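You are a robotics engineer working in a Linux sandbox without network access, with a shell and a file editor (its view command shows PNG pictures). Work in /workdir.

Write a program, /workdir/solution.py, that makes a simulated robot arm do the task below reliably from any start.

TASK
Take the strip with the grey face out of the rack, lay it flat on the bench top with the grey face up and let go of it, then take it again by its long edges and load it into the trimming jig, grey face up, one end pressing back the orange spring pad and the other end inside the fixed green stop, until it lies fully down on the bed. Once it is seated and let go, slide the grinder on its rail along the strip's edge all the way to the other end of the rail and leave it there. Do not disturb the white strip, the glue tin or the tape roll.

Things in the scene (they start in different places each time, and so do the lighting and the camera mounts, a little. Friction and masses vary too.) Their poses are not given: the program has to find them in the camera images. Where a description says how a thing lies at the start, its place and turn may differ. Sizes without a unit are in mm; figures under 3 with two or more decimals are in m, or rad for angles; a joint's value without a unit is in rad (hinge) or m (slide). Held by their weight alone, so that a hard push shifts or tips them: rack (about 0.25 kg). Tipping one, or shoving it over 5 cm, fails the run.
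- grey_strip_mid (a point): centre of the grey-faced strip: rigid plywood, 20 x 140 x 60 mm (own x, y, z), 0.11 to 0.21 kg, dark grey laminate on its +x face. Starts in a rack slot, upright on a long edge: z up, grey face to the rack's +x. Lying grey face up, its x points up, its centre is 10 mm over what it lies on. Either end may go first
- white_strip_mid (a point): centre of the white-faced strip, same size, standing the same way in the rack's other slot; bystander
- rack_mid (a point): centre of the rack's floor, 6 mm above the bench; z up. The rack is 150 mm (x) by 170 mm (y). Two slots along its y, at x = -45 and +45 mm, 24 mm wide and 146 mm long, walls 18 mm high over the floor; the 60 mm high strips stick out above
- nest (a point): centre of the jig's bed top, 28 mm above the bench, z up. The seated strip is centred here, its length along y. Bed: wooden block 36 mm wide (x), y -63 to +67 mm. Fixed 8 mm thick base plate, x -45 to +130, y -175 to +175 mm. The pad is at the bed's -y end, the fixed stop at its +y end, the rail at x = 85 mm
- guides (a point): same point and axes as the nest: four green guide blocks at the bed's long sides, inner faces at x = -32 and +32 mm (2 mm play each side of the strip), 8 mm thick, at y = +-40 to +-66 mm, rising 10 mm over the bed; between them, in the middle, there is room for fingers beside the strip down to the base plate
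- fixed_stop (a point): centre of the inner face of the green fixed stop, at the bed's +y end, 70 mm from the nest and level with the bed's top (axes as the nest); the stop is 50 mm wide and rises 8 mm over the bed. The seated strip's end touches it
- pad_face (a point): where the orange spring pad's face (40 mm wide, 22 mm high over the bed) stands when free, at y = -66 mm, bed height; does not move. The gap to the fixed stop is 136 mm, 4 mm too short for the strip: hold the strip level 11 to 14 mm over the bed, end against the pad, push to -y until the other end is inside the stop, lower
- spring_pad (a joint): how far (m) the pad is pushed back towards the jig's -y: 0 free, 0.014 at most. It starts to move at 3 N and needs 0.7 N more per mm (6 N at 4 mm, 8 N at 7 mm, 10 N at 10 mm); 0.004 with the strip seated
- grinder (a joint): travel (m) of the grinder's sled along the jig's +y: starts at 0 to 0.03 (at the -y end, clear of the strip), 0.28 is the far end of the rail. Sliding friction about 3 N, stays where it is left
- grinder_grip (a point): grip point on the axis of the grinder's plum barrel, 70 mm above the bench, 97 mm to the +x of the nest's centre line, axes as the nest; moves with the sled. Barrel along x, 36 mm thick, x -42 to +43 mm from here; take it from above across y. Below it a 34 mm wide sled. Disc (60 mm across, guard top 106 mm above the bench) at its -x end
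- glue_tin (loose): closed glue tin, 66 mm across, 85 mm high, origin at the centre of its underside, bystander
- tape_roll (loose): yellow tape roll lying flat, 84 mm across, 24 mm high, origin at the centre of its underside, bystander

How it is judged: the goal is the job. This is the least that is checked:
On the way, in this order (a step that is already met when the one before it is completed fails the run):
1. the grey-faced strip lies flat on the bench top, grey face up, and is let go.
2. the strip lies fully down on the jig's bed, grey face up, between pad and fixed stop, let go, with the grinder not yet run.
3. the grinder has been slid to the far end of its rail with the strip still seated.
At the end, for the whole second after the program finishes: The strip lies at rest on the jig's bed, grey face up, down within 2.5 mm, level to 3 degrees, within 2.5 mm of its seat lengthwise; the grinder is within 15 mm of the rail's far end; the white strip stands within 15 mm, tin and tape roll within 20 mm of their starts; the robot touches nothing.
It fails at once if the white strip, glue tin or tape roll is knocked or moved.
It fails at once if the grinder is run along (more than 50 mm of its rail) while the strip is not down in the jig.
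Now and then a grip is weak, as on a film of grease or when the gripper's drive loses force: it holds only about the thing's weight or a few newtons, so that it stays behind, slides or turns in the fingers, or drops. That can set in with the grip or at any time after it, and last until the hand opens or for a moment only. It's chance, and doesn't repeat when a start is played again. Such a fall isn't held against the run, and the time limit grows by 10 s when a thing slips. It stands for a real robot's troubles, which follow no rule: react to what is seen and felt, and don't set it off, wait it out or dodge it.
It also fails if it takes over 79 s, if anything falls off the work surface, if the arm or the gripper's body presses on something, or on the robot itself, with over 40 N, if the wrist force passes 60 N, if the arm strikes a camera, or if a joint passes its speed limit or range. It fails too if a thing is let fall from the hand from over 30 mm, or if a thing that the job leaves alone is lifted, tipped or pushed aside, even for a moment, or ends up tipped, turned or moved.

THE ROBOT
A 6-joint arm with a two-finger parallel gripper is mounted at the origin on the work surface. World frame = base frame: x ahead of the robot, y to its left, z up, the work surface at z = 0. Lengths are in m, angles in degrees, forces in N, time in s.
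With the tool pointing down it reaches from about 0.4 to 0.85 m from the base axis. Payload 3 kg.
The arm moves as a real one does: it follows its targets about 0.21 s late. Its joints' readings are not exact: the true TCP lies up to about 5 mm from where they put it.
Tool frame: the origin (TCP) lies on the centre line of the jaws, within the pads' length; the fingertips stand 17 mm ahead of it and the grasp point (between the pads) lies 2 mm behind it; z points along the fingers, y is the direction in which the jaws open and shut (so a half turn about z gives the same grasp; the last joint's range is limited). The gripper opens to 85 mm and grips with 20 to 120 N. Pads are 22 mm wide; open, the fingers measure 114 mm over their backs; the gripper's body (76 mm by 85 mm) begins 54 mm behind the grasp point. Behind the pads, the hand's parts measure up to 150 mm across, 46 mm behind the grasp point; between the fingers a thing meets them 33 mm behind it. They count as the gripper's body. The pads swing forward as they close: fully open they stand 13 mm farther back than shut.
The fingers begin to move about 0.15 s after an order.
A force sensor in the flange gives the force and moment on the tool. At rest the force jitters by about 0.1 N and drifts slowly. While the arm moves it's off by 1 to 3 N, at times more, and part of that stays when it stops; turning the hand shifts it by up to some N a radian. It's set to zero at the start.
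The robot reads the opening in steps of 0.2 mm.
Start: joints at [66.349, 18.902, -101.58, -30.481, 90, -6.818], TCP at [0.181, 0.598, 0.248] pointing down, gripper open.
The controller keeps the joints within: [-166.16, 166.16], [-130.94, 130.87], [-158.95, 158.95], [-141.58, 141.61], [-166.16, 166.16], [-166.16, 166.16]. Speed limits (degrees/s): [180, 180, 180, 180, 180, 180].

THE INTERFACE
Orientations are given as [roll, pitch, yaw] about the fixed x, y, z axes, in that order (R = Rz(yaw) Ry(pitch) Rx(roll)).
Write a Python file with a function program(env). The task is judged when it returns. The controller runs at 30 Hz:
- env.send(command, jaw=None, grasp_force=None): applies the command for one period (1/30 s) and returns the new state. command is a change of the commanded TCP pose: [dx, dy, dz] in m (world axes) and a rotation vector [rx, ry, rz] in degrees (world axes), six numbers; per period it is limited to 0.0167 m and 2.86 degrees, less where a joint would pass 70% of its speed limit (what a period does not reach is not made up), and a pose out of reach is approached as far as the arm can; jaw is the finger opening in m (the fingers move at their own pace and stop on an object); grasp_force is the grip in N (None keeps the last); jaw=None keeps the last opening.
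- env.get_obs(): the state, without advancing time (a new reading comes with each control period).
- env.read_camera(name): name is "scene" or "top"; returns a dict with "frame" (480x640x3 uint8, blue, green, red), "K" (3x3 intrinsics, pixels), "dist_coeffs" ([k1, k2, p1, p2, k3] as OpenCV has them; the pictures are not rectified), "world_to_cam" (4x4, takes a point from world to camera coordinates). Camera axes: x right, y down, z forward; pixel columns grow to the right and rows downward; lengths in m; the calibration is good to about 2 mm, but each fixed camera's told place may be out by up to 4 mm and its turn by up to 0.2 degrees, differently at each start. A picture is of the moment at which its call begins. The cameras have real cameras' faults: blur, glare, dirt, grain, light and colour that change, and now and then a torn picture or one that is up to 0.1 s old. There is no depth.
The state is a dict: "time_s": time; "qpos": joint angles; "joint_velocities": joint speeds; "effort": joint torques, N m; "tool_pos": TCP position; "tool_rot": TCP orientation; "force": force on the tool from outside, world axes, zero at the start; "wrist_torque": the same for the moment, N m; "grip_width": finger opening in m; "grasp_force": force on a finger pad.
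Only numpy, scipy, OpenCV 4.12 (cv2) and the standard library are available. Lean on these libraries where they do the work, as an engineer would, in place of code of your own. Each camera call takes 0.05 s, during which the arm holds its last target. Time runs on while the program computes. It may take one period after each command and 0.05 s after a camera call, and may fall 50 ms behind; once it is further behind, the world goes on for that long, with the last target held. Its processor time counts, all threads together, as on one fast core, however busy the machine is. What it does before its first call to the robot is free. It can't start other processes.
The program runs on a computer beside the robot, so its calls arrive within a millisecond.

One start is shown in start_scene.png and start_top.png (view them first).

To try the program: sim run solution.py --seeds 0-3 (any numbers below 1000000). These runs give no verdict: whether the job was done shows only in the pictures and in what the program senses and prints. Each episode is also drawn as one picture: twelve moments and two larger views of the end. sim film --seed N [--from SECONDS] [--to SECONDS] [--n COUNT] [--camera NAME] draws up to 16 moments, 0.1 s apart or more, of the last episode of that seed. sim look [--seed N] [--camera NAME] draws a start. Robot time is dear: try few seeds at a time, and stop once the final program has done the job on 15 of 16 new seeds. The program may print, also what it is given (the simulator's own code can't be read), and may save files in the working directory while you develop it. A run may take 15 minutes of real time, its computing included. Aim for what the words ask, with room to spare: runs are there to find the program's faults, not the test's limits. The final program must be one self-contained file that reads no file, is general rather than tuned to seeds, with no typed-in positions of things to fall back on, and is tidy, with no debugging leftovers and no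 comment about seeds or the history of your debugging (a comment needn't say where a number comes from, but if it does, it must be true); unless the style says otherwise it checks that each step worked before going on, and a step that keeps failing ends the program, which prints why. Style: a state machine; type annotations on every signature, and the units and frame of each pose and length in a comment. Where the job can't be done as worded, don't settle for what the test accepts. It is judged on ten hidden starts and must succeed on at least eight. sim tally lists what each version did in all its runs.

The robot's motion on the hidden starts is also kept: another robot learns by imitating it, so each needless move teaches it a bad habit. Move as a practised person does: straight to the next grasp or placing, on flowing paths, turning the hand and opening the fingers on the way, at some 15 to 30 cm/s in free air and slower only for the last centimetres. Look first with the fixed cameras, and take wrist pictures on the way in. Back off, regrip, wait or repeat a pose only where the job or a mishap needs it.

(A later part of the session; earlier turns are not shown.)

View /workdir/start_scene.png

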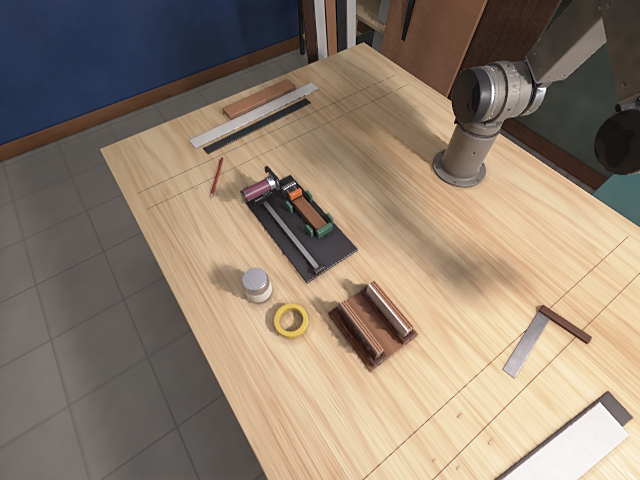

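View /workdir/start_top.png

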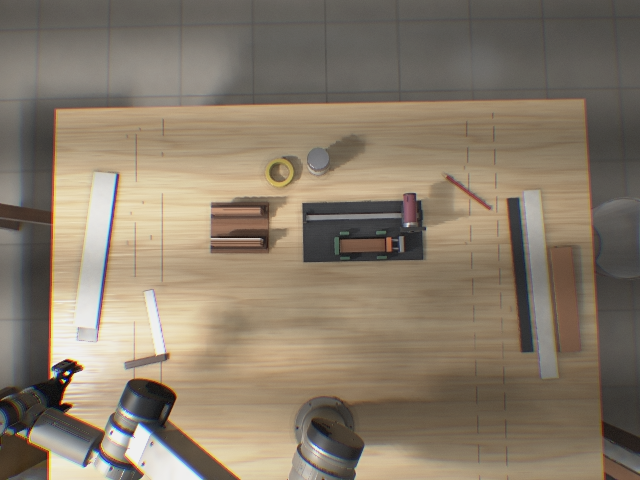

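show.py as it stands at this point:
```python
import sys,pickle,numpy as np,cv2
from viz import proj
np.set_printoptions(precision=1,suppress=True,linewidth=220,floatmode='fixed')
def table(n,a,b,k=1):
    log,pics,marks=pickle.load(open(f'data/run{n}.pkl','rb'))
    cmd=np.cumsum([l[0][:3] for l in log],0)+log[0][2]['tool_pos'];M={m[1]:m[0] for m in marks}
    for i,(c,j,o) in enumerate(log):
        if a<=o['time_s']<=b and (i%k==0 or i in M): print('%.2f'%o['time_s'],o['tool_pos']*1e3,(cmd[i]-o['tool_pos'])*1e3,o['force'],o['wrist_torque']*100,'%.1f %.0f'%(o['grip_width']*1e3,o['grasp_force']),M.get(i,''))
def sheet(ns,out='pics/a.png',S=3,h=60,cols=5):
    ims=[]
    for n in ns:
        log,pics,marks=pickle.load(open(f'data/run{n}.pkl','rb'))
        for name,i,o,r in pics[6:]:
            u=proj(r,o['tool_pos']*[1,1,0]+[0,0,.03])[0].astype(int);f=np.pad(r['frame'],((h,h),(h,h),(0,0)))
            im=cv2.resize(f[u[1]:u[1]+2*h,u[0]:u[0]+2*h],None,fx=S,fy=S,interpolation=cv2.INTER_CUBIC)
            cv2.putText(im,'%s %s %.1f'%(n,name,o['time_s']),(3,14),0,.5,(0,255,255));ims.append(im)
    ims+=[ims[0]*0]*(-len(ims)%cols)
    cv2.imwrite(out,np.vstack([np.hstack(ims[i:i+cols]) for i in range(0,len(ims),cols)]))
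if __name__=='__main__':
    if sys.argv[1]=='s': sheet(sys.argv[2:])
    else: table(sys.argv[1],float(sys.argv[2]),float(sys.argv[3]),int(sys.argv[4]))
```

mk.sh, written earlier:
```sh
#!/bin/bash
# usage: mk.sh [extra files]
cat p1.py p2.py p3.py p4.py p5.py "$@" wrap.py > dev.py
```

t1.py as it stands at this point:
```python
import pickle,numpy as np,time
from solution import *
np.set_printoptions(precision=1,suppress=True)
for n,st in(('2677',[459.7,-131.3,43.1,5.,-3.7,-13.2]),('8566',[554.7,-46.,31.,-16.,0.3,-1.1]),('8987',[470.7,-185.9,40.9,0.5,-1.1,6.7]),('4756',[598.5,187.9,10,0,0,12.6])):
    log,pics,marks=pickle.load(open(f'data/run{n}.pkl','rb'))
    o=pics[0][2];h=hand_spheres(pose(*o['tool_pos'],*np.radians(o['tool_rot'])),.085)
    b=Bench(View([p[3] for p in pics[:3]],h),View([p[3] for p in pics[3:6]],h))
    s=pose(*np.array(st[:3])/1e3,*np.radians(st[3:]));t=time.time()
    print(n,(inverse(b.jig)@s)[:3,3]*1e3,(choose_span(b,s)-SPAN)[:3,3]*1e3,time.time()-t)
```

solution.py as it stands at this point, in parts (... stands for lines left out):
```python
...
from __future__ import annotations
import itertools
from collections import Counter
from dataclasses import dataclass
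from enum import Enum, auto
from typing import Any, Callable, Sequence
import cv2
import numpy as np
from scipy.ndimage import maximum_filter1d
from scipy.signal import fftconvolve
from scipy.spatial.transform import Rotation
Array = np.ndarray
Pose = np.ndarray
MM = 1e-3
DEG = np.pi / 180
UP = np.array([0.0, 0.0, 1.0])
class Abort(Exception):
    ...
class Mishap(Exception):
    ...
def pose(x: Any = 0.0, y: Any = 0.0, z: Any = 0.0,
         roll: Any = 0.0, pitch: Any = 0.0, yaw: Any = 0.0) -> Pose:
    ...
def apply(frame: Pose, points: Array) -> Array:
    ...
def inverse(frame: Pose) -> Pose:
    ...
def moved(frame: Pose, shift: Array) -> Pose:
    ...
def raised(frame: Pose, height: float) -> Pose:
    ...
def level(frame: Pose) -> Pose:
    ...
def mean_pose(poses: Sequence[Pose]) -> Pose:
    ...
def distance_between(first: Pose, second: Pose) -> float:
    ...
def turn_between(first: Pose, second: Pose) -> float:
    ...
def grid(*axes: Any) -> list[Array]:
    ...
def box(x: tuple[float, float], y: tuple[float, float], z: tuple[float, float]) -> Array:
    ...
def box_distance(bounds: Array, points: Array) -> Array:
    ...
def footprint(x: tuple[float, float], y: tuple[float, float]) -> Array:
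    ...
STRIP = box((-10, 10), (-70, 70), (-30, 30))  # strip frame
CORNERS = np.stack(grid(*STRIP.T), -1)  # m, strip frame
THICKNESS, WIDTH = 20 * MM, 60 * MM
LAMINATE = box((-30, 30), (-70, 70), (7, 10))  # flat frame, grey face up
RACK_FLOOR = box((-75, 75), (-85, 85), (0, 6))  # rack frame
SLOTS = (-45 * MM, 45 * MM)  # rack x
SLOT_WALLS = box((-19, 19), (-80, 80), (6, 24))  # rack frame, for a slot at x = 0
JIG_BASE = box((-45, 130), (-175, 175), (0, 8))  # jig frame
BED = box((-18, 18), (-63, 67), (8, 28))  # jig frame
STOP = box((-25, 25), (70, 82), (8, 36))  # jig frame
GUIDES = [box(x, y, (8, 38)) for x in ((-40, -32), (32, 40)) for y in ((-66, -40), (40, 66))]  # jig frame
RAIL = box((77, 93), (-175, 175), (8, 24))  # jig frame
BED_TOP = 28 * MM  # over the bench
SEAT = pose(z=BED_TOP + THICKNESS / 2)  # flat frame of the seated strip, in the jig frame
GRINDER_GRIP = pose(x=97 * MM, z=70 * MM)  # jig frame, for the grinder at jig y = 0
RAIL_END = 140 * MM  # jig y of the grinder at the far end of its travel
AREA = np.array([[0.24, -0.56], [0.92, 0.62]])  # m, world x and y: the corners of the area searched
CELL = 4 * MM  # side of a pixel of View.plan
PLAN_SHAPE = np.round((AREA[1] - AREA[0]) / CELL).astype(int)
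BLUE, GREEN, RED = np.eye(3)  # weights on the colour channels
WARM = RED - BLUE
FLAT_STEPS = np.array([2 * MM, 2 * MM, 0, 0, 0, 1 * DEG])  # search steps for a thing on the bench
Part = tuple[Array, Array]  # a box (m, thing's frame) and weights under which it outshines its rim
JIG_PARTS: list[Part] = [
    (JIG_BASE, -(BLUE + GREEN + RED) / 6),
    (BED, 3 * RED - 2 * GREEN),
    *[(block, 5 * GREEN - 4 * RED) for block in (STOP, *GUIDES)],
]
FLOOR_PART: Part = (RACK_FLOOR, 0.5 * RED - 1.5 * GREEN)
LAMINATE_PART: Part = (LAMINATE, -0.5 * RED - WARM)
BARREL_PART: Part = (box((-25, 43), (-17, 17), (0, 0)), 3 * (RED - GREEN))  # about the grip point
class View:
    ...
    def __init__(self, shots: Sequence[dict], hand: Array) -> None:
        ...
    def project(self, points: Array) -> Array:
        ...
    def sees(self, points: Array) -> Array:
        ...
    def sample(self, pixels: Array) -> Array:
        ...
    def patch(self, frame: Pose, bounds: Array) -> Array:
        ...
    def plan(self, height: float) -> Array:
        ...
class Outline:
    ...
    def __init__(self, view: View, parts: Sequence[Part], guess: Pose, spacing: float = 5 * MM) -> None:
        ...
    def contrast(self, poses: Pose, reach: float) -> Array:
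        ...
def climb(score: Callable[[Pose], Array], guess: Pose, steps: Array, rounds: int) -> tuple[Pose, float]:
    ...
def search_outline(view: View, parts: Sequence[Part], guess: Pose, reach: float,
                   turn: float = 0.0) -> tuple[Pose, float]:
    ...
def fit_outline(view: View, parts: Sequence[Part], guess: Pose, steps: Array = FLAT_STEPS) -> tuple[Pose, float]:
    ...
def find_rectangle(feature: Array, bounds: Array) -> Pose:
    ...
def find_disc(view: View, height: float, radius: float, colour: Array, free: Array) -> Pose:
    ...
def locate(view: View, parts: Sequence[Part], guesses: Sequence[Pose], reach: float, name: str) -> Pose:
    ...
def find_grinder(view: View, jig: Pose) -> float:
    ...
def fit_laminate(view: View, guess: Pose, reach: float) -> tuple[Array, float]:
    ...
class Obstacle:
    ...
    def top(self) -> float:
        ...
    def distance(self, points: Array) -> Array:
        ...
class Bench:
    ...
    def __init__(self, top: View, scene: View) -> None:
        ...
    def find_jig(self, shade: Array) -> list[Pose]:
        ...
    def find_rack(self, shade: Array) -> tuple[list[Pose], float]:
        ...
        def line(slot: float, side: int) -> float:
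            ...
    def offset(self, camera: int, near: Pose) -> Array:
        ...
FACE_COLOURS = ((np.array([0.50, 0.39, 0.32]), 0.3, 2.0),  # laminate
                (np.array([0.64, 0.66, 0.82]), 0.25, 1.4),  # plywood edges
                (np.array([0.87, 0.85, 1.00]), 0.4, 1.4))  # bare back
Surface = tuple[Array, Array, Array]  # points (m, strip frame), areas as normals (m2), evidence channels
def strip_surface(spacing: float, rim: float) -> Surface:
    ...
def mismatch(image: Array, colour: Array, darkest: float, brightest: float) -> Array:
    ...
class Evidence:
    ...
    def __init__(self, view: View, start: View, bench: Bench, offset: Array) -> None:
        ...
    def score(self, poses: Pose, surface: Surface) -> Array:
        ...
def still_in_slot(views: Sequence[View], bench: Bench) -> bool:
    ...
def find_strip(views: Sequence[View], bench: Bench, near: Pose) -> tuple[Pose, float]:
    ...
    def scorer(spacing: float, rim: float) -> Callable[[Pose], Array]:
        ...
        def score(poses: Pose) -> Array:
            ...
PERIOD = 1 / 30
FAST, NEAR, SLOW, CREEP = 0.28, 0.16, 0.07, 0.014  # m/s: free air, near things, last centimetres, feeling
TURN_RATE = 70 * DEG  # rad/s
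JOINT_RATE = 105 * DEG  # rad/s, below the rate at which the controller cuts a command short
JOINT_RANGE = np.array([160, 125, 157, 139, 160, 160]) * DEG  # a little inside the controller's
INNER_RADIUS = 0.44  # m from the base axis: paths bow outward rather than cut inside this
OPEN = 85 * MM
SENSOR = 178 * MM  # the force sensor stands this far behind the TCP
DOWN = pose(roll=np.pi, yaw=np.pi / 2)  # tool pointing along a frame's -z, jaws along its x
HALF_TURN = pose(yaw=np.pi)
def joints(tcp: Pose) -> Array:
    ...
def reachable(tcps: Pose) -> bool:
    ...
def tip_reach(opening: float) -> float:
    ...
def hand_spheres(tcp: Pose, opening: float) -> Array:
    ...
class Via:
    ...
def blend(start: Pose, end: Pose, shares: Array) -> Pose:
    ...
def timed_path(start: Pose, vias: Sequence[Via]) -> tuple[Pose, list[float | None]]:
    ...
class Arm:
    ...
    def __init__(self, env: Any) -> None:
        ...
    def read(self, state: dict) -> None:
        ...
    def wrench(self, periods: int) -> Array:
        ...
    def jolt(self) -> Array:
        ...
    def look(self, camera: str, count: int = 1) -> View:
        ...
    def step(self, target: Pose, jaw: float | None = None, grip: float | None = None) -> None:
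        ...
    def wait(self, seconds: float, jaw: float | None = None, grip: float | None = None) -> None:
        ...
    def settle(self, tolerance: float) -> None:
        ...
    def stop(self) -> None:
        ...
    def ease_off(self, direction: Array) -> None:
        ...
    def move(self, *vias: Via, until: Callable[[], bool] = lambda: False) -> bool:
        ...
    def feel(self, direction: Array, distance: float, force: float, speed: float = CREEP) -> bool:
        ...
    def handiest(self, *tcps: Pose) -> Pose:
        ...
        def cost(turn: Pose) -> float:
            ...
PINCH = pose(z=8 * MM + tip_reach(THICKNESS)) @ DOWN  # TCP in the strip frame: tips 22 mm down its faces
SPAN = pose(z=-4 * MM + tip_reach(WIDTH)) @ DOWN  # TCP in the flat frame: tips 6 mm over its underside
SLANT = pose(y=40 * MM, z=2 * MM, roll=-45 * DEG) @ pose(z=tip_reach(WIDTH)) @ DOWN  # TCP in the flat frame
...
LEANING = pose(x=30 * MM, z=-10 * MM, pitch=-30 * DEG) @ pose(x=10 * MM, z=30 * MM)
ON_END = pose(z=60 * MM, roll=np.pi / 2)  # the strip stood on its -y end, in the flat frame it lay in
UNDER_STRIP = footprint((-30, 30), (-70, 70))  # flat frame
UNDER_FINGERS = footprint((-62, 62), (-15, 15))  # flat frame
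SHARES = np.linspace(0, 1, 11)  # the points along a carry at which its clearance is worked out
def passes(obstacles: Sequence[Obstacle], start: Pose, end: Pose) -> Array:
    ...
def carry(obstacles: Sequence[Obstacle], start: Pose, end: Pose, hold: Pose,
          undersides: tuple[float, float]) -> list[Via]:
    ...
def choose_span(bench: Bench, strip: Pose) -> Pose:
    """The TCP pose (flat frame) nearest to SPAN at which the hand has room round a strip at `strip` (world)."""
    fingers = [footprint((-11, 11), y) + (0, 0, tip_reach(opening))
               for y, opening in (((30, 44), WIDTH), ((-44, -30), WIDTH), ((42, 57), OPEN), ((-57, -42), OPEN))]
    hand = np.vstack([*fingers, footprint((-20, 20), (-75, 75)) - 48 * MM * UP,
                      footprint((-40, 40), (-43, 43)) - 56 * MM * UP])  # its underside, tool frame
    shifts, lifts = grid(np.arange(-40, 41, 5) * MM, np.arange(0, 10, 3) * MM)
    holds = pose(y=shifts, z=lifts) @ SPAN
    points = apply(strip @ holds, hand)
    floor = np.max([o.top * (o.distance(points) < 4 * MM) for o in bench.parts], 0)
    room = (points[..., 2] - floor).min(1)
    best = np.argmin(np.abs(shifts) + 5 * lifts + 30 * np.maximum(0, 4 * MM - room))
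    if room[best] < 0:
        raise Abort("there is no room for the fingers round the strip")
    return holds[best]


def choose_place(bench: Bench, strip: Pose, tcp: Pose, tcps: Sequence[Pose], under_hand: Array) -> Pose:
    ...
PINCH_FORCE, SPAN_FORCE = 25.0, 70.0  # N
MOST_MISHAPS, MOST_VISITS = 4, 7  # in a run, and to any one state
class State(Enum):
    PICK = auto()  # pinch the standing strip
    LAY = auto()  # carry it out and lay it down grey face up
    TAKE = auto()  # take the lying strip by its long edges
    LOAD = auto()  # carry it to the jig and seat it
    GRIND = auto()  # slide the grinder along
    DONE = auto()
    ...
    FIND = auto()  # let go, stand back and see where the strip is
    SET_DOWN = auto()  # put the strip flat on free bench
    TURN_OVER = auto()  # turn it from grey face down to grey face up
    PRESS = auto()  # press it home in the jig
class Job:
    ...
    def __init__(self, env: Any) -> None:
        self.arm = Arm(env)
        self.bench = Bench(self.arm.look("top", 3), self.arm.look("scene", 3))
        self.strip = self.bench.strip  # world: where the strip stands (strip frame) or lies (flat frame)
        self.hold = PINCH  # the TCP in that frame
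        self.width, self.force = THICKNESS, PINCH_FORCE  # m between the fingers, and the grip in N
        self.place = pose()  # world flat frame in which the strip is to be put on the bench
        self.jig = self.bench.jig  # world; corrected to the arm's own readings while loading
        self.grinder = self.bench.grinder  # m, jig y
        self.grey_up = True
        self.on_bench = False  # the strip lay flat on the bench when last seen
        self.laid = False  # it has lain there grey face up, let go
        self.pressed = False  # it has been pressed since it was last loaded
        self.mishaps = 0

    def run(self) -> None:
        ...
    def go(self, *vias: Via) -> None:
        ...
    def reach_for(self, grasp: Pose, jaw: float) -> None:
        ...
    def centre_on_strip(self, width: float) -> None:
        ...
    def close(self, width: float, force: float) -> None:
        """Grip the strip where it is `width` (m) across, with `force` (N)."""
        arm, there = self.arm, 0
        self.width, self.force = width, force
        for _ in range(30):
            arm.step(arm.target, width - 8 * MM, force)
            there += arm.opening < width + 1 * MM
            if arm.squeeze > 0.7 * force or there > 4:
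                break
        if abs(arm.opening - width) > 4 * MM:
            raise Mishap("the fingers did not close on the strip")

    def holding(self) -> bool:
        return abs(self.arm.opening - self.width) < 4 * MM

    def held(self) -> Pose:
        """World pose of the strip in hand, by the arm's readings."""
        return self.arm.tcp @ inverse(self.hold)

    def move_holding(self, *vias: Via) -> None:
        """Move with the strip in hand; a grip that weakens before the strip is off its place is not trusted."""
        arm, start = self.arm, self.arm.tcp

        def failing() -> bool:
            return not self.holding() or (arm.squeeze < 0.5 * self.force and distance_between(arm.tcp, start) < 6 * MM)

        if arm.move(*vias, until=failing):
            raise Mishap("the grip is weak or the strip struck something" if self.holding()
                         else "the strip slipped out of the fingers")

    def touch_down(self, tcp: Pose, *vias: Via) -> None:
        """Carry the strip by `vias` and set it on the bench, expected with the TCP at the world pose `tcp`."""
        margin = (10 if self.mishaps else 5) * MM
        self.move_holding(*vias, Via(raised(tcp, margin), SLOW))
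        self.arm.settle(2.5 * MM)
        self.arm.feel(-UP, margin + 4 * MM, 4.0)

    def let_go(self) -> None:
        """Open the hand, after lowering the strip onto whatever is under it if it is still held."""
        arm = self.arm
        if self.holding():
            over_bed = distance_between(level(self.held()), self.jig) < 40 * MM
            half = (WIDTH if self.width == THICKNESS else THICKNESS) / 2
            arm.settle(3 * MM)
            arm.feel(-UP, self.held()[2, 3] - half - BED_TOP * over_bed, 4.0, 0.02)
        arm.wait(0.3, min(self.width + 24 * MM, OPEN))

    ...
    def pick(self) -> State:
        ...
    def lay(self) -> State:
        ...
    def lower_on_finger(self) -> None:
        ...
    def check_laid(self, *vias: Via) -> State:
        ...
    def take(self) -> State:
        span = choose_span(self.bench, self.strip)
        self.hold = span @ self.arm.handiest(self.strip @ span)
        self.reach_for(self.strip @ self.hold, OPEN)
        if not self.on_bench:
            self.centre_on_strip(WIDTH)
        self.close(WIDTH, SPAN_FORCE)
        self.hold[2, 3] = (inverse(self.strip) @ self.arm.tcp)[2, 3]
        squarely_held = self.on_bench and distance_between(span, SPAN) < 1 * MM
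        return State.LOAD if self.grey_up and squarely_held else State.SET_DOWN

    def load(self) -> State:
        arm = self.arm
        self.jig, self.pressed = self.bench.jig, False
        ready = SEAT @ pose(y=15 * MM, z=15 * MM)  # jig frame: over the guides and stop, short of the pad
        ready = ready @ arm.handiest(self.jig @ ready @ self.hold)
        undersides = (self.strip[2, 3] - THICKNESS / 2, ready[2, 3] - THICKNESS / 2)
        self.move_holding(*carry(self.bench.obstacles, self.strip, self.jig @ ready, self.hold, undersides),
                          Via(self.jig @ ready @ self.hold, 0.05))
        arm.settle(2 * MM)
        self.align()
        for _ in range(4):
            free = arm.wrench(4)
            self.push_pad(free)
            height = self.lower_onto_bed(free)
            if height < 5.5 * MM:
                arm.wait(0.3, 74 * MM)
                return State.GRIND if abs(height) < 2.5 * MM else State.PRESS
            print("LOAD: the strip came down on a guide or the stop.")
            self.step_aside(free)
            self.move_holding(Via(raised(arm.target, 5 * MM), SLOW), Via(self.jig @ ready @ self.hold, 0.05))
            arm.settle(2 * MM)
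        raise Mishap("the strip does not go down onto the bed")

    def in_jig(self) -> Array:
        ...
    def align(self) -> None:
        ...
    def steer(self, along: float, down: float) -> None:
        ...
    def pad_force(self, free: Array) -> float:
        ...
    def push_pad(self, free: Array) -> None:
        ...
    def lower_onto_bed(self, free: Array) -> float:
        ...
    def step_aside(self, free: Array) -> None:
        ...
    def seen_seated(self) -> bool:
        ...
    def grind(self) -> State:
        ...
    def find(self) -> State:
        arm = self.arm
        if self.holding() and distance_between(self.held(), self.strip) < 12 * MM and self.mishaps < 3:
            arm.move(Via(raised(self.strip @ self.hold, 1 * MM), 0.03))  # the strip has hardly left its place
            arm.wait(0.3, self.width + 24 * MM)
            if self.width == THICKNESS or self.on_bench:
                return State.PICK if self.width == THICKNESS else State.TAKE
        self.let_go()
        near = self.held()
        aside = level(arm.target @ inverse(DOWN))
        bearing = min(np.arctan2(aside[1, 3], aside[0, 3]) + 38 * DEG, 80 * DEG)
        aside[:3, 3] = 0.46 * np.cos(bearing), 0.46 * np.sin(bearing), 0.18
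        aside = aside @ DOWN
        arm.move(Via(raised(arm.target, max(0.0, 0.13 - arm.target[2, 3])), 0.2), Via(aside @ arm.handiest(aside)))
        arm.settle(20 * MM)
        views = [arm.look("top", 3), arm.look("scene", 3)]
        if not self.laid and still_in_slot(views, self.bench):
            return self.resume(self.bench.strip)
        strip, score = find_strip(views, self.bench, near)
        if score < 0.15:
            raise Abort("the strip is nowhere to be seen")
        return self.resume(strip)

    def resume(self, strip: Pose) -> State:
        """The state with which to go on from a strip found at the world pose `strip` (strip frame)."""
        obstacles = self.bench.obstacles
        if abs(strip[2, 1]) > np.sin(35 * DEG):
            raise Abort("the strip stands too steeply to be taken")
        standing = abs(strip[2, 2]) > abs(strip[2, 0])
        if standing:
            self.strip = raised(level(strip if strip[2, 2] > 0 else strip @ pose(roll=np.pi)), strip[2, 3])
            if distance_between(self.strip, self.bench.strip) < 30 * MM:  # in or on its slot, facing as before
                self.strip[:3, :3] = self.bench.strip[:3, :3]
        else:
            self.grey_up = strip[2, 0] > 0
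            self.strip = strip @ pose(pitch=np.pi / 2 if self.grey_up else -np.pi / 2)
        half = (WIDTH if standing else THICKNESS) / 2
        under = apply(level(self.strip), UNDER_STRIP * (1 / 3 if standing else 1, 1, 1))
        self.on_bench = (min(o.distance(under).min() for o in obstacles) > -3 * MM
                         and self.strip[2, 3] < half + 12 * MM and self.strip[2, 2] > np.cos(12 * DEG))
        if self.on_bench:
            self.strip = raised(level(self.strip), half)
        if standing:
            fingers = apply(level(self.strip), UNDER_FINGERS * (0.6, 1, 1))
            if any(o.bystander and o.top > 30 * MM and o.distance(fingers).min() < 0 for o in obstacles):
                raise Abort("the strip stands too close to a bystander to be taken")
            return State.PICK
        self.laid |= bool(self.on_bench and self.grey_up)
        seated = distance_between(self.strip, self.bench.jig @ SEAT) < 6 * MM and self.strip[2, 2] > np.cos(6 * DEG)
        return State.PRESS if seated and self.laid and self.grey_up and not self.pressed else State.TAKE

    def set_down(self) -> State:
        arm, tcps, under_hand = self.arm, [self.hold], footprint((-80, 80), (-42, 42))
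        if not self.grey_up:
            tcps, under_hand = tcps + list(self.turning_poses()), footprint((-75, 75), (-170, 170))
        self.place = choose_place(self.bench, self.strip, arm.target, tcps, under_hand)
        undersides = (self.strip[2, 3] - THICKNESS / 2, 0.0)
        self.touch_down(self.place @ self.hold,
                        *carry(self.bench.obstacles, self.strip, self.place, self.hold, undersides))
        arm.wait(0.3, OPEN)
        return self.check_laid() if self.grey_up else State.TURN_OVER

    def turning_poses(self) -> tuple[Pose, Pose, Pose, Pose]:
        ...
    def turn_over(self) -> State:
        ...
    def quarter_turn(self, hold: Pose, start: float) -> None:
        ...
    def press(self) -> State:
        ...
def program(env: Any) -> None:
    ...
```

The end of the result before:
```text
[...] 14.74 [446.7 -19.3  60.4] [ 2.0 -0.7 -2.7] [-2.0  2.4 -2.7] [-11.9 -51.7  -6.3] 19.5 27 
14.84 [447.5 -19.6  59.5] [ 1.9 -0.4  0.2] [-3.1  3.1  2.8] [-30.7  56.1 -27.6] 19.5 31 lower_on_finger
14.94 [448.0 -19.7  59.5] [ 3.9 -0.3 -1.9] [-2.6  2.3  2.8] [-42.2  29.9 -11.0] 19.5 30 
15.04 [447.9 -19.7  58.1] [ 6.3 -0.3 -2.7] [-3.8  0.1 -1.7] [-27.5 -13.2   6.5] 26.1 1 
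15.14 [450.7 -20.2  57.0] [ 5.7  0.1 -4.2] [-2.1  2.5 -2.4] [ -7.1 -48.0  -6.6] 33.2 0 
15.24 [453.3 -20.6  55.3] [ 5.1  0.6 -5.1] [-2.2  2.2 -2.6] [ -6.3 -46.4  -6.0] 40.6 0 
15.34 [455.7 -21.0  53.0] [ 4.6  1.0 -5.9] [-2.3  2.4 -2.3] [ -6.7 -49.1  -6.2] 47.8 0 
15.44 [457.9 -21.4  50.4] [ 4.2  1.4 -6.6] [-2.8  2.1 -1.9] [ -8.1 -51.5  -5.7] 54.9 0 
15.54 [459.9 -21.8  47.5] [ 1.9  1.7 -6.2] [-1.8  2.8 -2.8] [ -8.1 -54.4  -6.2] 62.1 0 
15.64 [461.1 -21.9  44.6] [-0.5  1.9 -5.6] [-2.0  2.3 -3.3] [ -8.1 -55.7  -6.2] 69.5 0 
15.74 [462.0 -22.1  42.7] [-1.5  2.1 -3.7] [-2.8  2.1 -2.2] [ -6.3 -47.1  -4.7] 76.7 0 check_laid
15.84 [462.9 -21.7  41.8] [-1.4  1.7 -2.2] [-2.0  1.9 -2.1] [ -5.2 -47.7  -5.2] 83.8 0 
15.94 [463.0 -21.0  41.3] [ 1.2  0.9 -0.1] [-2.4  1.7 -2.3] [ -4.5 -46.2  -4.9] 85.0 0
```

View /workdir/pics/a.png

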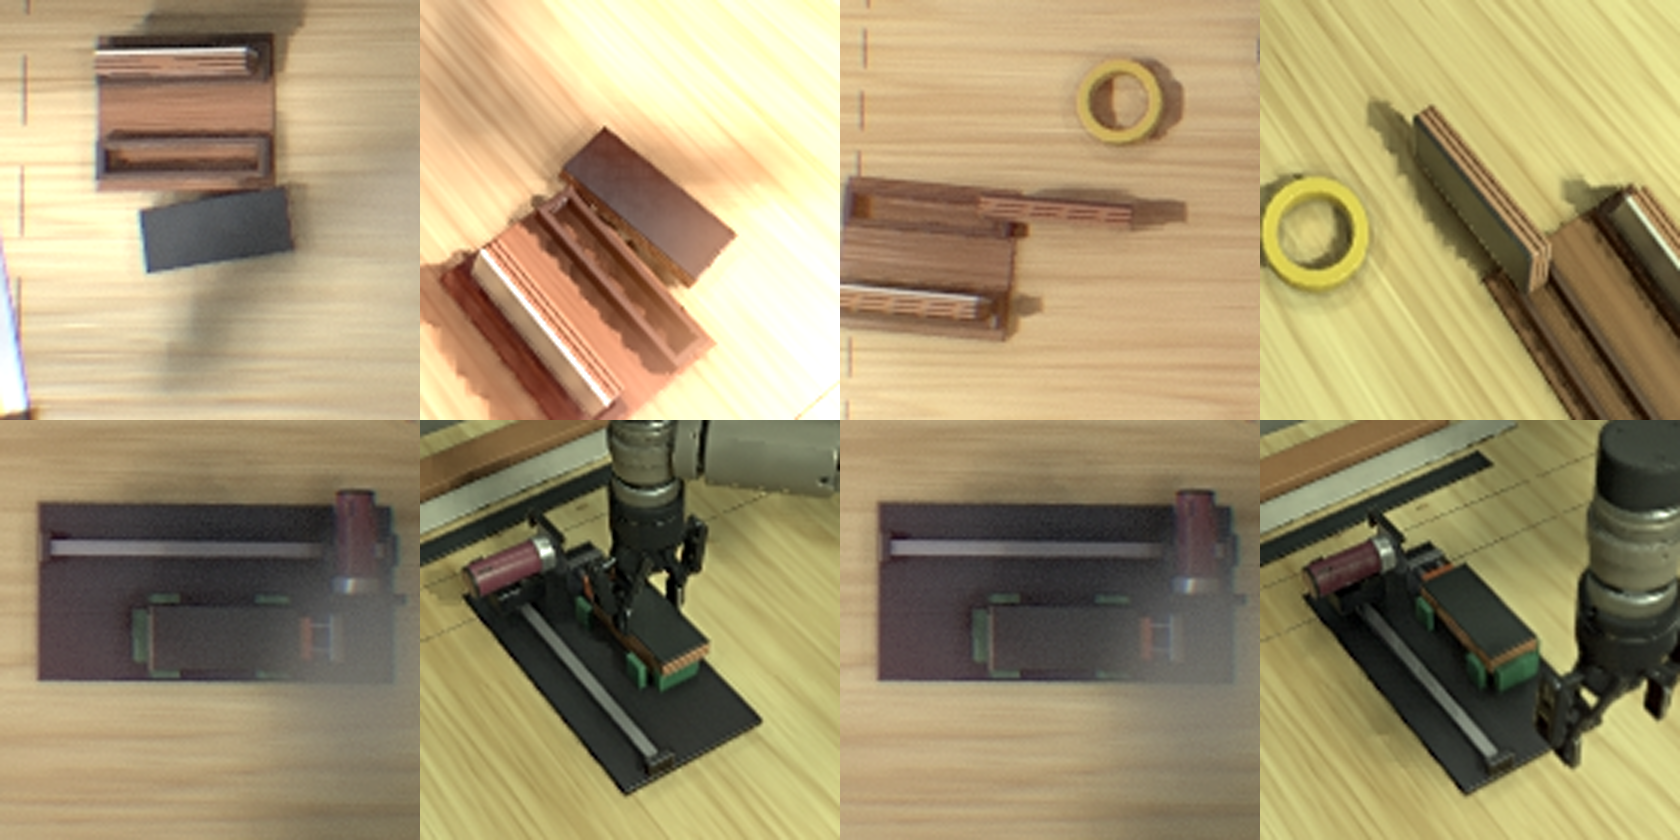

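```bash
cd /workdir && python3 - <<'E'
s=open('solution.py').read()
def rep(a,b):
    global s
    assert s.count(a)==1,a
    s=s.replace(a,b)
def between(a,b,new):
    global s
    i=s.index(a);j=s.index(b,i)
    s=s[:i]+new+s[j:]
rep('''    shifts, lifts = grid(np.arange(-40, 41, 5) * MM, np.arange(0, 10, 3) * MM)
    holds = pose(y=shifts, z=lifts) @ SPAN
''','''    across, along, lifts = grid(np.arange(-8, 9, 4) * MM, np.arange(-45, 46, 5) * MM, np.arange(0, 10, 3) * MM)
    holds = pose(across, along, lifts) @ SPAN
''')
rep('''o.distance(points) < 4 * MM) for o in bench.parts], 0)
    room = (points[..., 2] - floor).min(1)
    best = np.argmin(np.abs(shifts) + 5 * lifts + 30 * np.maximum(0, 4 * MM - room))
''','''o.distance(points) < 3 * MM) for o in bench.parts], 0)
    room = (points[..., 2] - floor).min(1)
    best = np.argmin(4 * np.abs(across) + np.abs(along) + 5 * lifts + 30 * np.maximum(0, 4 * MM - room))
''')
rep('''        self.hold = span @ self.arm.handiest(self.strip @ span)
''','''        across = pose(x=span[0, 3])  # the closing fingers slide the strip over to the hand's middle
        self.strip = self.strip @ across
        self.hold = inverse(across) @ span @ self.arm.handiest(self.strip @ span)
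''')
rep('''            self.step_aside(free)
            self.move_holding(Via(raised(arm.target, 5 * MM), SLOW), Via(self.jig @ ready @ self.hold, 0.05))
''','''            self.step_aside(free)
            self.hold[2, 3] += max(0.0, height - 10 * MM)  # above the guides' tops: it hangs lower in the fingers
            again = self.jig @ ready @ self.hold
            self.move_holding(Via(raised(arm.target, again[2, 3] + 4 * MM - arm.target[2, 3]), 0.03), Via(again, 0.05))
''')
rep('''            raise Abort("the strip is nowhere to be seen")
''','''            raise Abort("the strip is nowhere to be seen")
        if self.width == THICKNESS and abs(strip[2, 2]) > abs(strip[2, 0]) and strip[:3, 0] @ near[:3, 0] < 0:
            strip = strip @ HALF_TURN  # still standing, it faces as it did in the hand
''')
rep('''            self.strip = raised(level(strip if strip[2, 2] > 0 else strip @ pose(roll=np.pi)), strip[2, 3])
            if distance_between(self.strip, self.bench.strip) < 30 * MM:  # in or on its slot, facing as before
                self.strip[:3, :3] = self.bench.strip[:3, :3]
''','''            self.strip = strip if strip[2, 2] > 0 else strip @ pose(roll=np.pi)
            if distance_between(strip, self.bench.strip) < 6 * MM:
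                self.strip = self.bench.strip
''')
open('solution.py','w').write(s)
E
sed -i "s/for n,st in((/for n,st in(('9423',[381.5,278.5,10,0,0,8.4]),(/" t1.py; python3 t1.py; python3 show.py 6340 38.8 41.5 3
```

```text
9423 [-140.3  520.2   10. ] [-8. 30.  0.] 0.02185201644897461
2677 [ 5.2 43.2 43.1] [  0. -25.   0.] 0.02008342742919922
8566 [  4.6 142.2  31. ] [0. 0. 0.] 0.01902031898498535
8987 [ 0.3  7.8 40.9] [0. 0. 0.] 0.017526865005493164
4756 [103.9 302.1  10. ] [0. 0. 0.] 0.01753830909729004
38.85 [440.4  81.1  44.6] [-0.9 -0.9 -7.0] [-1.1  1.7  0.2] [-2.4  0.2 -6.7] 85.0 0 
38.95 [440.0  80.7  41.6] [-0.8 -0.5 -7.5] [-0.7  2.5  0.6] [-2.4  0.4 -7.6] 85.0 0 
39.05 [439.5  80.5  38.1] [-0.5 -0.3 -7.5] [-0.4  1.8  0.5] [-2.2  1.1 -8.5] 85.0 0 
39.15 [438.8  80.4  34.5] [-0.1 -0.2 -7.4] [-0.1  2.3  0.7] [-1.7  2.2 -7.3] 85.0 0 
39.25 [438.1  80.4  30.8] [ 0.4 -0.1 -7.2] [-1.3  2.2  0.0] [-2.5 -0.1 -7.3] 85.0 0 
39.35 [437.3  80.4  27.1] [ 1.0 -0.0 -6.8] [-0.8  2.7 -0.1] [-1.5  0.2 -6.4] 85.0 0 
39.45 [436.3  80.4  23.5] [ 1.8 -0.0 -5.2] [-1.0  1.6  0.5] [-0.9  1.1 -6.8] 85.0 0 
39.55 [436.0  80.4  20.6] [ 2.1 -0.0 -2.8] [-0.8  2.4  0.5] [-1.6  1.3 -7.9] 85.0 0 
39.65 [436.8  80.4  19.2] [ 1.2 -0.0 -1.4] [-0.5  2.9  0.6] [-2.0  0.9 -8.0] 85.0 0 
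39.68 [437.0  80.4  18.9] [ 1.0 -0.0 -1.2] [-0.6  2.3  0.3] [-2.3  1.5 -8.3] 85.0 0 close
39.75 [437.4  80.4  18.5] [ 0.7 -0.0 -0.8] [-1.0  2.3  0.2] [-2.4  0.5 -8.2] 85.0 0 
39.85 [437.7  80.4  18.3] [ 0.4 -0.0 -0.6] [-1.5  2.0  0.4] [-1.8  1.4 -6.8] 79.5 0 
39.95 [437.9  80.4  18.3] [ 0.2 -0.0 -0.6] [2.1 2.3 2.4] [   1.4 -105.1  -11.3] 65.8 3 
40.05 [438.7  80.5  19.0] [-0.6 -0.1 -1.2] [-0.6  2.2  7.6] [-0.5 22.4 -7.4] 58.4 74 load
40.15 [438.7  80.5  19.0] [-0.6 -0.1  1.2] [0.2 1.9 7.8] [-1.2 11.5 -7.5] 58.4 74 
40.25 [438.7  80.5  19.0] [-0.6 -0.6 10.0] [0.1 2.2 5.7] [-0.2  3.1 -6.9] 58.4 74 
40.35 [439.4  80.5  22.5] [-1.4 -5.5 17.5] [-1.1  1.9 -2.9] [-2.3  1.6 -6.7] 58.3 75 
40.45 [441.6  78.8  31.2] [ -3.7 -15.9  15.2] [-0.4  3.6 -2.6] [ 1.8 -3.9 -8.1] 58.3 75 
40.55 [442.0  72.4  39.3] [ -3.7 -27.1  10.1] [-0.8  2.9 -1.8] [ 4.6 -0.1 -8.9] 58.3 75 
40.65 [441.7  60.4  45.0] [ -2.6 -38.1   6.9] [-1.4  4.0 -1.8] [ 4.2  0.6 -9.2] 58.3 75 
40.75 [442.2  43.0  49.2] [ -2.6 -46.3   9.3] [-0.7  2.9 -2.3] [ 2.4 -0.3 -9.5] 58.3 75 
40.85 [443.0  21.3  53.9] [ -4.3 -50.1  13.8] [-1.5  2.8 -1.9] [ 0.3 -1.3 -9.4] 58.3 75 
40.95 [443.2  -2.8  60.6] [ -7.1 -52.6  11.7] [-2.2  2.5 -1.4] [-0.0 -1.4 -9.0] 58.3 75 
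41.05 [442.2 -28.3  67.1] [-10.5 -54.5   5.7] [-1.0  1.6 -1.4] [-1.3 -1.5 -7.0] 58.3 75 
41.15 [439.6 -55.0  71.1] [-14.0 -55.2   1.8] [-1.0  3.6 -1.7] [ -1.1  -2.0 -10.9] 58.3 75 
41.25 [435.2 -82.2  72.8] [-16.7 -55.1  -0.0] [-0.3  2.4 -1.2] [-1.9 -2.3 -9.1] 58.3 75 
41.35 [ 429.0 -109.3   73.3] [-16.8 -55.2  -0.5] [-0.1  2.2 -1.0] [-2.5 -3.2 -7.6] 59.6 16 
41.45 [ 420.3 -135.3   72.2] [-12.7 -56.8   0.7] [-1.0  1.8 -1.5] [-4.4 -3.2 -7.9] 57.8 79
```

```bash
cd /workdir && python3 - <<'E'
s=open('solution.py').read()
def rep(a,b):
    global s
    assert s.count(a)==1,a
    s=s.replace(a,b)
def between(a,b,new):
    global s
    i=s.index(a);j=s.index(b,i)
    s=s[:i]+new+s[j:]
between('''    def move_holding(''','''    def let_go''','''    def move_holding(self, *vias: Via, caution: float = 0.0) -> bool:
        """Move with the strip in hand. A grip that weakens before the strip is off its place is not trusted.

        If it weakens later, break off `caution` (m) short of the path's end and return True.
        """
        arm = self.arm

        def failing() -> bool:
            self.slipped |= arm.squeeze < 0.5 * self.force
            return not self.holding() or self.slipped and (distance_between(self.held(), self.strip) < 6 * MM
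                                                           or distance_between(arm.target, vias[-1].tcp) < caution)

        if not arm.move(*vias, until=failing):
            return False
        if not self.holding():
            raise Mishap("the strip slipped out of the fingers")
        if self.slipped and caution and distance_between(self.held(), self.strip) > 12 * MM:
            print("The grip gave way on the way, so the strip may have shifted in the fingers.")
            return True
        raise Mishap("the grip is weak" if self.slipped else "the strip struck something")

    def touch_down(self, tcp: Pose, *vias: Via) -> None:
        """Carry the strip by `vias` and set it on the bench, expected with the TCP at the world pose `tcp`."""
        wide = 18 * MM  # a strip that has slipped may hang this much lower
        margin = wide if self.slipped else (10 if self.mishaps else 5) * MM
        if self.move_holding(*vias, Via(raised(tcp, margin), SLOW), caution=30 * MM * (not self.slipped)):
            margin = wide
            self.move_holding(Via(raised(tcp, margin), SLOW))
        self.arm.settle(2.5 * MM)
        self.arm.feel(-UP, margin + 4 * MM, 4.0)

''')
rep('''        self.width, self.force = width, force
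        for''','''        self.width, self.force, self.slipped = width, force, False
        for''')
rep('''        self.grey_up = True
''','''        self.slipped = False  # the grip has been weak since the fingers closed
        self.grey_up = True
''')
rep('''        self.move_holding(*carry(self.bench.obstacles, self.strip, self.jig @ ready, self.hold, undersides),
                          Via(self.jig @ ready @ self.hold, 0.05))
''','''        way = carry(self.bench.obstacles, self.strip, self.jig @ ready, self.hold, undersides)
        if self.move_holding(*way, Via(self.jig @ ready @ self.hold, 0.05), caution=np.inf):
            return State.SET_DOWN
''')
between('''        self.place = choose_place(self.bench, self.strip, arm.target, tcps, under_hand)''','''        arm.wait(0.3, OPEN)
        return self.check''','''        start = arm.target @ inverse(self.hold)
        self.place = choose_place(self.bench, start, arm.target, tcps, under_hand)
        hang = 10 * MM * self.slipped
        way = carry(self.bench.obstacles, start, self.place, self.hold, (start[2, 3] - THICKNESS / 2 - hang, -hang))
        self.touch_down(self.place @ self.hold, *way)
''')
open('solution.py','w').write(s)
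E
grep -n "self.strip" solution.py | head -60
cat > inj3.py <<'E'
def _setup(e):
    st={}
    def hook(s,c,jaw,f):
        for name,dt,n in _PLANS:
            t=[m[2] for m in s.marks if m[0]==name]
            if t and s.o['time_s']-t[0]>dt and st.get(name,0)<=n:
                st.setdefault(name+'w',s.o['grip_width']);st[name]=st.get(name,0)+1
                return c,st[name+'w']+(.002 if st[name]<=n else -.008),f
        return c,jaw,f
    e.hook=hook
_PLANS=[('lay',1.4,1),('load',1.1,1)]
E
./mk.sh inj3.py && sim run dev.py --seeds 24 | grep -v drawn
```

```text
368:        self.strip = self.rack @ pose(x=slot, z=36 * MM)  # the grey-faced strip, world
831:        self.strip = self.bench.strip  # world: where the strip stands (strip frame) or lies (flat frame)
886:        across, along = self.strip[:3, 0], self.strip[:3, 1]
891:                self.strip = moved(self.strip, np.sign(push) * (arm.opening - width) / 2 * across)
892:                arm.step(self.strip @ self.hold, arm.opening)
924:            return not self.holding() or self.slipped and (distance_between(self.held(), self.strip) < 6 * MM
931:        if self.slipped and caution and distance_between(self.held(), self.strip) > 12 * MM:
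959:        self.hold = PINCH @ self.arm.handiest(self.strip @ PINCH)
960:        grasp = self.strip @ self.hold
961:        self.place = choose_place(self.bench, self.strip, grasp, [LEANING @ self.hold],
970:        undersides = (self.strip[2, 3] - WIDTH / 2, 0.0)
971:        self.touch_down(leaning @ self.hold, *carry(self.bench.obstacles, self.strip, leaning, self.hold, undersides))
1002:                self.strip = mean_pose([seen, self.place]) if agrees else seen
1010:        span = choose_span(self.bench, self.strip)
1012:        self.strip = self.strip @ across
1013:        self.hold = inverse(across) @ span @ self.arm.handiest(self.strip @ span)
1014:        self.reach_for(self.strip @ self.hold, OPEN)
1018:        self.hold[2, 3] = (inverse(self.strip) @ self.arm.tcp)[2, 3]
1027:        undersides = (self.strip[2, 3] - THICKNESS / 2, ready[2, 3] - THICKNESS / 2)
1028:        way = carry(self.bench.obstacles, self.strip, self.jig @ ready, self.hold, undersides)
1149:        if self.holding() and distance_between(self.held(), self.strip) < 12 * MM and self.mishaps < 3:
1150:            arm.move(Via(raised(self.strip @ self.hold, 1 * MM), 0.03))  # the strip has hardly left its place
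1179:            self.strip = strip if strip[2, 2] > 0 else strip @ pose(roll=np.pi)
1181:                self.strip = self.bench.strip
1184:            self.strip = strip @ pose(pitch=np.pi / 2 if self.grey_up else -np.pi / 2)
1186:        under = apply(level(self.strip), UNDER_STRIP * (1 / 3 if standing else 1, 1, 1))
1188:                         and self.strip[2, 3] < half + 12 * MM and self.strip[2, 2] > np.cos(12 * DEG))
1190:            self.strip = raised(level(self.strip), half)
1192:            fingers = apply(level(self.strip), UNDER_FINGERS * (0.6, 1, 1))
1197:        seated = distance_between(self.strip, self.bench.jig @ SEAT) < 6 * MM and self.strip[2, 2] > np.cos(6 * DEG)
seed 24: ran (29.32 s, 0.18 s of it while the program computed)
  peaks (forces smoothed over 0.04 s; joint_speed as a share of its limit): {'wrist_N': 19.82, 'joint_speed': 0.54}
  printed:
     3.5 centred [3.4 0.  0. ]
    The grip gave way on the way, so the strip may have shifted in the fingers.
     7.2 feel True 14.9 56.0
     9.1 laid [-1.8 -0.7  0.   0.   0.   0.2] 0.465
    The grip gave way on the way, so the strip may have shifted in the fingers.
     14.8 feel True 20.1 19.0
     15.6 laid [-2.6 -0.3  0.   0.   0.   0.6] 0.5144
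     19.1 al [-5.   1.3  0. ] 0.5087
     21.2 bed [-0.2 -4.1 38.6] 8.0598
     23.5 seat True [-0.8 -1.4  0. ] 0.4115
     27.1 feel True 7.0 70.5
    Done: the strip is seated and the grinder is at the far end of its rail.
    log 9211 pick@0.0 centre_on_strip@2.9 close@3.5 lay@3.8 lower_on_finger@7.2 check_laid@8.1 take@9.1 close@10.1 load@10.5 set_down@12.0 check_laid@15.1 take@15.6 close@16.6 load@16.9 align@18.9 push_pad@19.1 lower_onto_bed@20.0 grind@21.5 seen_seated@23.5
1 run
```

```bash
cd /workdir && cat > chk2.py <<'E'
import pickle,glob,os,numpy as np
for f in sorted(glob.glob('data/run*.pkl'),key=os.path.getmtime)[-22:]:
    log,pics,marks=pickle.load(open(f,'rb'));out=[]
    for k,m in enumerate(marks[:-1]):
        if m[0] in('load','lay'):
            s=log[m[1]:marks[k+1][1]];w=np.array([l[2]['grip_width'] for l in s])*1e3;g=np.array([l[2]['grasp_force'] for l in s])
            if len(w)>12: out.append('%s w0 %.2f w4 %.2f [%.2f %.2f] g[%.0f %.0f]'%(m[0],w[0],w[4],w[4:].min(),w[4:].max(),g.min(),g.max()))
    print(f[8:12],' | '.join(out))
E
python3 chk2.py
```

```text
9501 load w0 58.45 w4 58.45 [58.28 58.45] g[75 75]
2463 
3969 
1599 
8689 
3919 
9949 
1435 load w0 58.28 w4 58.28 [56.95 70.31] g[0 75]
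4626 lay w0 19.54 w4 19.54 [19.54 19.54] g[30 31] | load w0 58.45 w4 58.45 [58.45 58.45] g[75 75]
0969 lay w0 19.54 w4 19.54 [19.54 19.54] g[28 32] | load w0 58.28 w4 58.28 [58.28 58.28] g[75 75]
7022 lay w0 19.54 w4 19.54 [19.54 19.54] g[28 31] | load w0 58.45 w4 58.45 [58.28 58.45] g[74 75]
4498 lay w0 19.54 w4 19.54 [19.54 19.54] g[27 28] | load w0 58.45 w4 58.45 [58.28 58.45] g[75 75]
2380 lay w0 19.37 w4 19.37 [19.37 19.37] g[29 33] | load w0 58.28 w4 58.28 [58.28 58.28] g[77 78]
6134 lay w0 19.54 w4 19.54 [19.54 19.54] g[26 30] | load w0 58.28 w4 58.28 [58.28 58.28] g[75 75]
4079 lay w0 19.54 w4 19.54 [19.54 19.54] g[26 30] | load w0 58.28 w4 58.28 [58.28 58.28] g[74 75]
4756 lay w0 19.54 w4 19.54 [19.54 31.56] g[0 28] | load w0 58.45 w4 58.45 [58.45 58.45] g[75 76]
8566 lay w0 19.54 w4 19.54 [19.54 19.54] g[30 34] | load w0 58.45 w4 58.45 [58.28 70.31] g[0 75] | load w0 58.45 w4 58.45 [58.28 58.45] g[73 75]
8987 lay w0 19.54 w4 19.54 [19.54 19.54] g[26 29] | load w0 58.45 w4 58.45 [58.28 58.45] g[75 75] | load w0 58.62 w4 58.62 [58.45 58.62] g[73 75] | load w0 58.28 w4 58.28 [58.28 58.28] g[75 75]
2677 lay w0 19.54 w4 19.54 [19.54 19.54] g[27 28] | load w0 58.28 w4 58.28 [58.28 58.28] g[74 75]
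9423 lay w0 19.54 w4 19.54 [19.54 31.56] g[0 32]
6340 lay w0 19.54 w4 19.54 [19.54 31.56] g[0 32] | lay w0 19.54 w4 19.54 [19.54 19.54] g[27 30] | load w0 58.45 w4 58.45 [57.78 59.62] g[16 82]
9211 lay w0 19.54 w4 19.54 [19.54 20.71] g[0 31] | load w0 58.45 w4 58.45 [58.28 59.62] g[21 79] | load w0 58.45 w4 58.45 [58.45 58.45] g[74 75]
```

```bash
cd /workdir && python3 - <<'E'
s=open('solution.py').read()
def rep(a,b):
    global s
    assert s.count(a)==1,a
    s=s.replace(a,b)
rep('''        arm = self.arm

        def failing() -> bool:
            self.slipped |= arm.squeeze < 0.5 * self.force
            return not self.holding() or self.slipped and (distance_between(self.held(), self.strip) < 6 * MM
                                                           or distance_between(arm.target, vias[-1].tcp) < caution)
''','''        arm, gripped = self.arm, self.arm.opening

        def failing() -> bool:
            in_place = distance_between(self.held(), self.strip) < 6 * MM
            sliding = not in_place and gripped - arm.opening > 0.4 * MM  # the fingers close as it nears their tips
            self.slipped |= sliding or arm.squeeze < 0.5 * self.force
            near_end = distance_between(arm.target, vias[-1].tcp) < caution
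            return not self.holding() or (self.slipped and (in_place or near_end))
''')
rep("self.slipped = False  # the grip has been weak since the fingers closed","self.slipped = False  # the grip has given way since the fingers last closed")
open('solution.py','w').write(s)
E
echo "_PLANS=[('lay',0.6)]" > plan.py && ./mk.sh inject.py plan.py && sim run dev.py --seeds 22 | grep -v drawn
```

```text
seed 22: stopped at 9.98 s: the force at the wrist passed 60 N (9.98 s, 0.56 s of it while the program computed)
  peaks (forces smoothed over 0.04 s; joint_speed as a share of its limit): {'wrist_N': 60.51, 'joint_speed': 0.34}
  printed:
    inject ('lay', 0.6)
     3.6 centred [5.4 0.  0. ]
    LAY: the strip slipped out of the fingers.
     6.9 found [459.  271.3  84.1  -3.2 -11.1 -18.5] 0.8761
     6.9 resume TAKE [379.7 278.8  10.    0.    0.    8.9] True True
    TAKE: the hand struck something.
    log 9423 pick@0.0 centre_on_strip@3.0 close@3.6 lay@3.9 find@4.9 let_go@4.9 resume@6.9 take@6.9 find@9.7 let_go@9.7
1 run
```

```bash
cd /workdir && python3 show.py 9423 9 10 1; cat > t2.py <<'E'
import pickle,numpy as np
from solution import *
np.set_printoptions(precision=1,suppress=True)
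log,pics,marks=pickle.load(open('data/run9423.pkl','rb'))
V=lambda ps:View([p[3] for p in ps],hand_spheres(pose(*ps[0][2]['tool_pos'],*np.radians(ps[0][2]['tool_rot'])),.085))
b=Bench(V(pics[:3]),V(pics[3:6]))
s,sc=find_strip([V(pics[6:9]),V(pics[9:12])],b,pose(.459,.271,.084,0,0,-.3))
f=s@pose(pitch=np.pi/2);r=inverse(b.rack)@f
print(r[:3,3]*1e3,Rotation.from_matrix(r[:3,:3]).as_euler('xyz',degrees=True),(choose_span(b,raised(level(f),.01))-SPAN)[:3,3]*1e3)
print((inverse(b.rack)@pose(*log[-1][2]['tool_pos']))[:3,3]*1e3)
E
python3 t2.py
```

```text
9.03 [361.3 299.9  73.3] [  8.2  -7.5 -30.2] [ 1.3 -0.4  0.4] [-3.3 -2.4  2.4] 85.0 0 
9.06 [363.0 298.8  68.7] [  6.5  -6.4 -28.4] [ 0.2 -0.9  0.2] [-1.8 -1.8  1.0] 85.0 0 
9.09 [364.3 297.8  64.1] [  5.2  -5.4 -26.0] [ 1.7 -1.4  0.8] [-1.9 -1.2  1.2] 85.0 0 
9.12 [365.3 297.1  59.8] [  4.2  -4.7 -23.4] [ 1.1 -0.8  1.2] [-1.2 -0.3  0.1] 85.0 0 
9.16 [366.0 296.6  55.8] [  3.6  -4.2 -20.8] [ 0.7 -0.0  0.5] [-1.1 -0.2  1.3] 85.0 0 
9.19 [366.4 296.2  52.2] [  3.1  -3.8 -18.3] [0.8 0.6 0.5] [-1.5 -0.8  1.2] 85.0 0 
9.22 [366.8 295.9  49.0] [  2.7  -3.5 -16.3] [ 1.6 -0.9  0.5] [-1.5 -0.8  0.3] 85.0 0 
9.26 [367.0 295.7  46.2] [  2.5  -3.3 -14.7] [ 1.3 -0.4  0.3] [-1.5 -1.0  0.2] 85.0 0 
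9.29 [367.2 295.5  43.7] [  2.3  -3.1 -13.4] [ 1.1 -0.4 -0.1] [-1.9  0.1  0.7] 85.0 0 
9.32 [367.4 295.4  41.6] [  2.1  -3.0 -12.4] [ 0.9 -0.4  0.5] [-0.8  0.7  0.3] 85.0 0 
9.36 [367.7 295.2  39.6] [  1.8  -2.8 -11.6] [ 0.9 -0.9  0.2] [-1.6 -0.1  1.1] 85.0 0 
9.39 [368.0 294.9  37.8] [  1.5  -2.5 -11.0] [ 0.9 -1.0  1.1] [ 0.6 -0.2  0.1] 85.0 0 
9.43 [368.2 294.7  36.1] [  1.3  -2.3 -10.4] [ 0.8 -1.2  0.9] [-1.2  0.0  0.9] 85.0 0 
9.46 [368.4 294.6  34.4] [ 1.1 -2.2 -9.9] [ 1.3 -1.0  0.6] [-0.1 -0.2  0.0] 85.0 0 
9.49 [368.5 294.3  32.8] [ 1.0 -1.9 -9.4] [ 1.9 -0.2  0.6] [-1.4 -0.9 -0.2] 85.0 0 
9.53 [368.7 294.0  31.2] [ 0.8 -1.6 -9.0] [ 0.8 -0.6  0.5] [-0.9 -0.6  1.4] 85.0 0 
9.56 [368.8 293.8  29.7] [ 0.7 -1.4 -8.7] [ 0.5 -0.5  0.6] [-0.8  0.2 -0.6] 85.0 0 
9.59 [369.0 293.6  28.4] [ 0.5 -1.2 -8.2] [ 0.3 -1.1  0.8] [-0.0  0.8  0.7] 85.0 0 
9.62 [369.1 293.4  27.0] [ 0.4 -1.0 -7.7] [ 0.6 -0.7  0.5] [-1.6  1.4  1.0] 85.0 0 
9.66 [369.2 293.3  25.8] [ 0.3 -0.9 -7.1] [-0.1 -0.5  9.4] [ 13.6 -28.9   4.0] 85.0 5 
9.69 [369.9 293.5  25.3] [-0.4 -1.1 -7.1] [-1.5 -2.6 19.3] [-31.0 -45.0  -7.0] 85.0 9 
9.72 [370.7 293.7  24.9] [-0.7 -0.2  0.4] [-0.4 -5.2 25.7] [-59.0 -94.7 -16.0] 85.0 12 
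9.76 [371.3 293.9  24.6] [-1.4 -0.4  0.7] [ 1.3 -6.3 28.8] [ -76.2 -141.0  -21.6] 85.0 14 let_go
9.79 [371.7 294.0  24.7] [-1.8 -0.5  0.7] [ 1.4 -7.2 23.5] [ -97.1 -116.2  -26.0] 85.0 11 
9.82 [371.8 294.1  24.7] [-1.8 -0.6  0.6] [ 1.2 -7.4 23.7] [-101.4 -117.9  -27.7] 85.0 11 
9.86 [371.8 294.1  24.7] [-1.9 -0.6  0.6] [ 1.2 -7.1 22.9] [-104.8 -115.8  -27.9] 85.0 11 
9.89 [372.1 294.2  24.9] [-2.1 -0.7  0.4] [ 3.3 -9.4 40.3] [-132.6 -205.6  -37.9] 83.8 19 
9.93 [373.0 294.5  26.0] [-3.1 -1.0 -0.7] [  4.7 -14.9  53.6] [-221.6 -295.9  -59.6] 79.7 27 
9.96 [374.1 294.8  27.3] [-4.2 -1.3 -2.0] [  7.0 -16.2  64.1] [-232.8 -368.2  -60.3] 75.3 32 
[-114.8  -33.8   11. ] [-0.   1.   8.7] [-8. 20.  0.]
[-120.5  -17.5   27.3]
```

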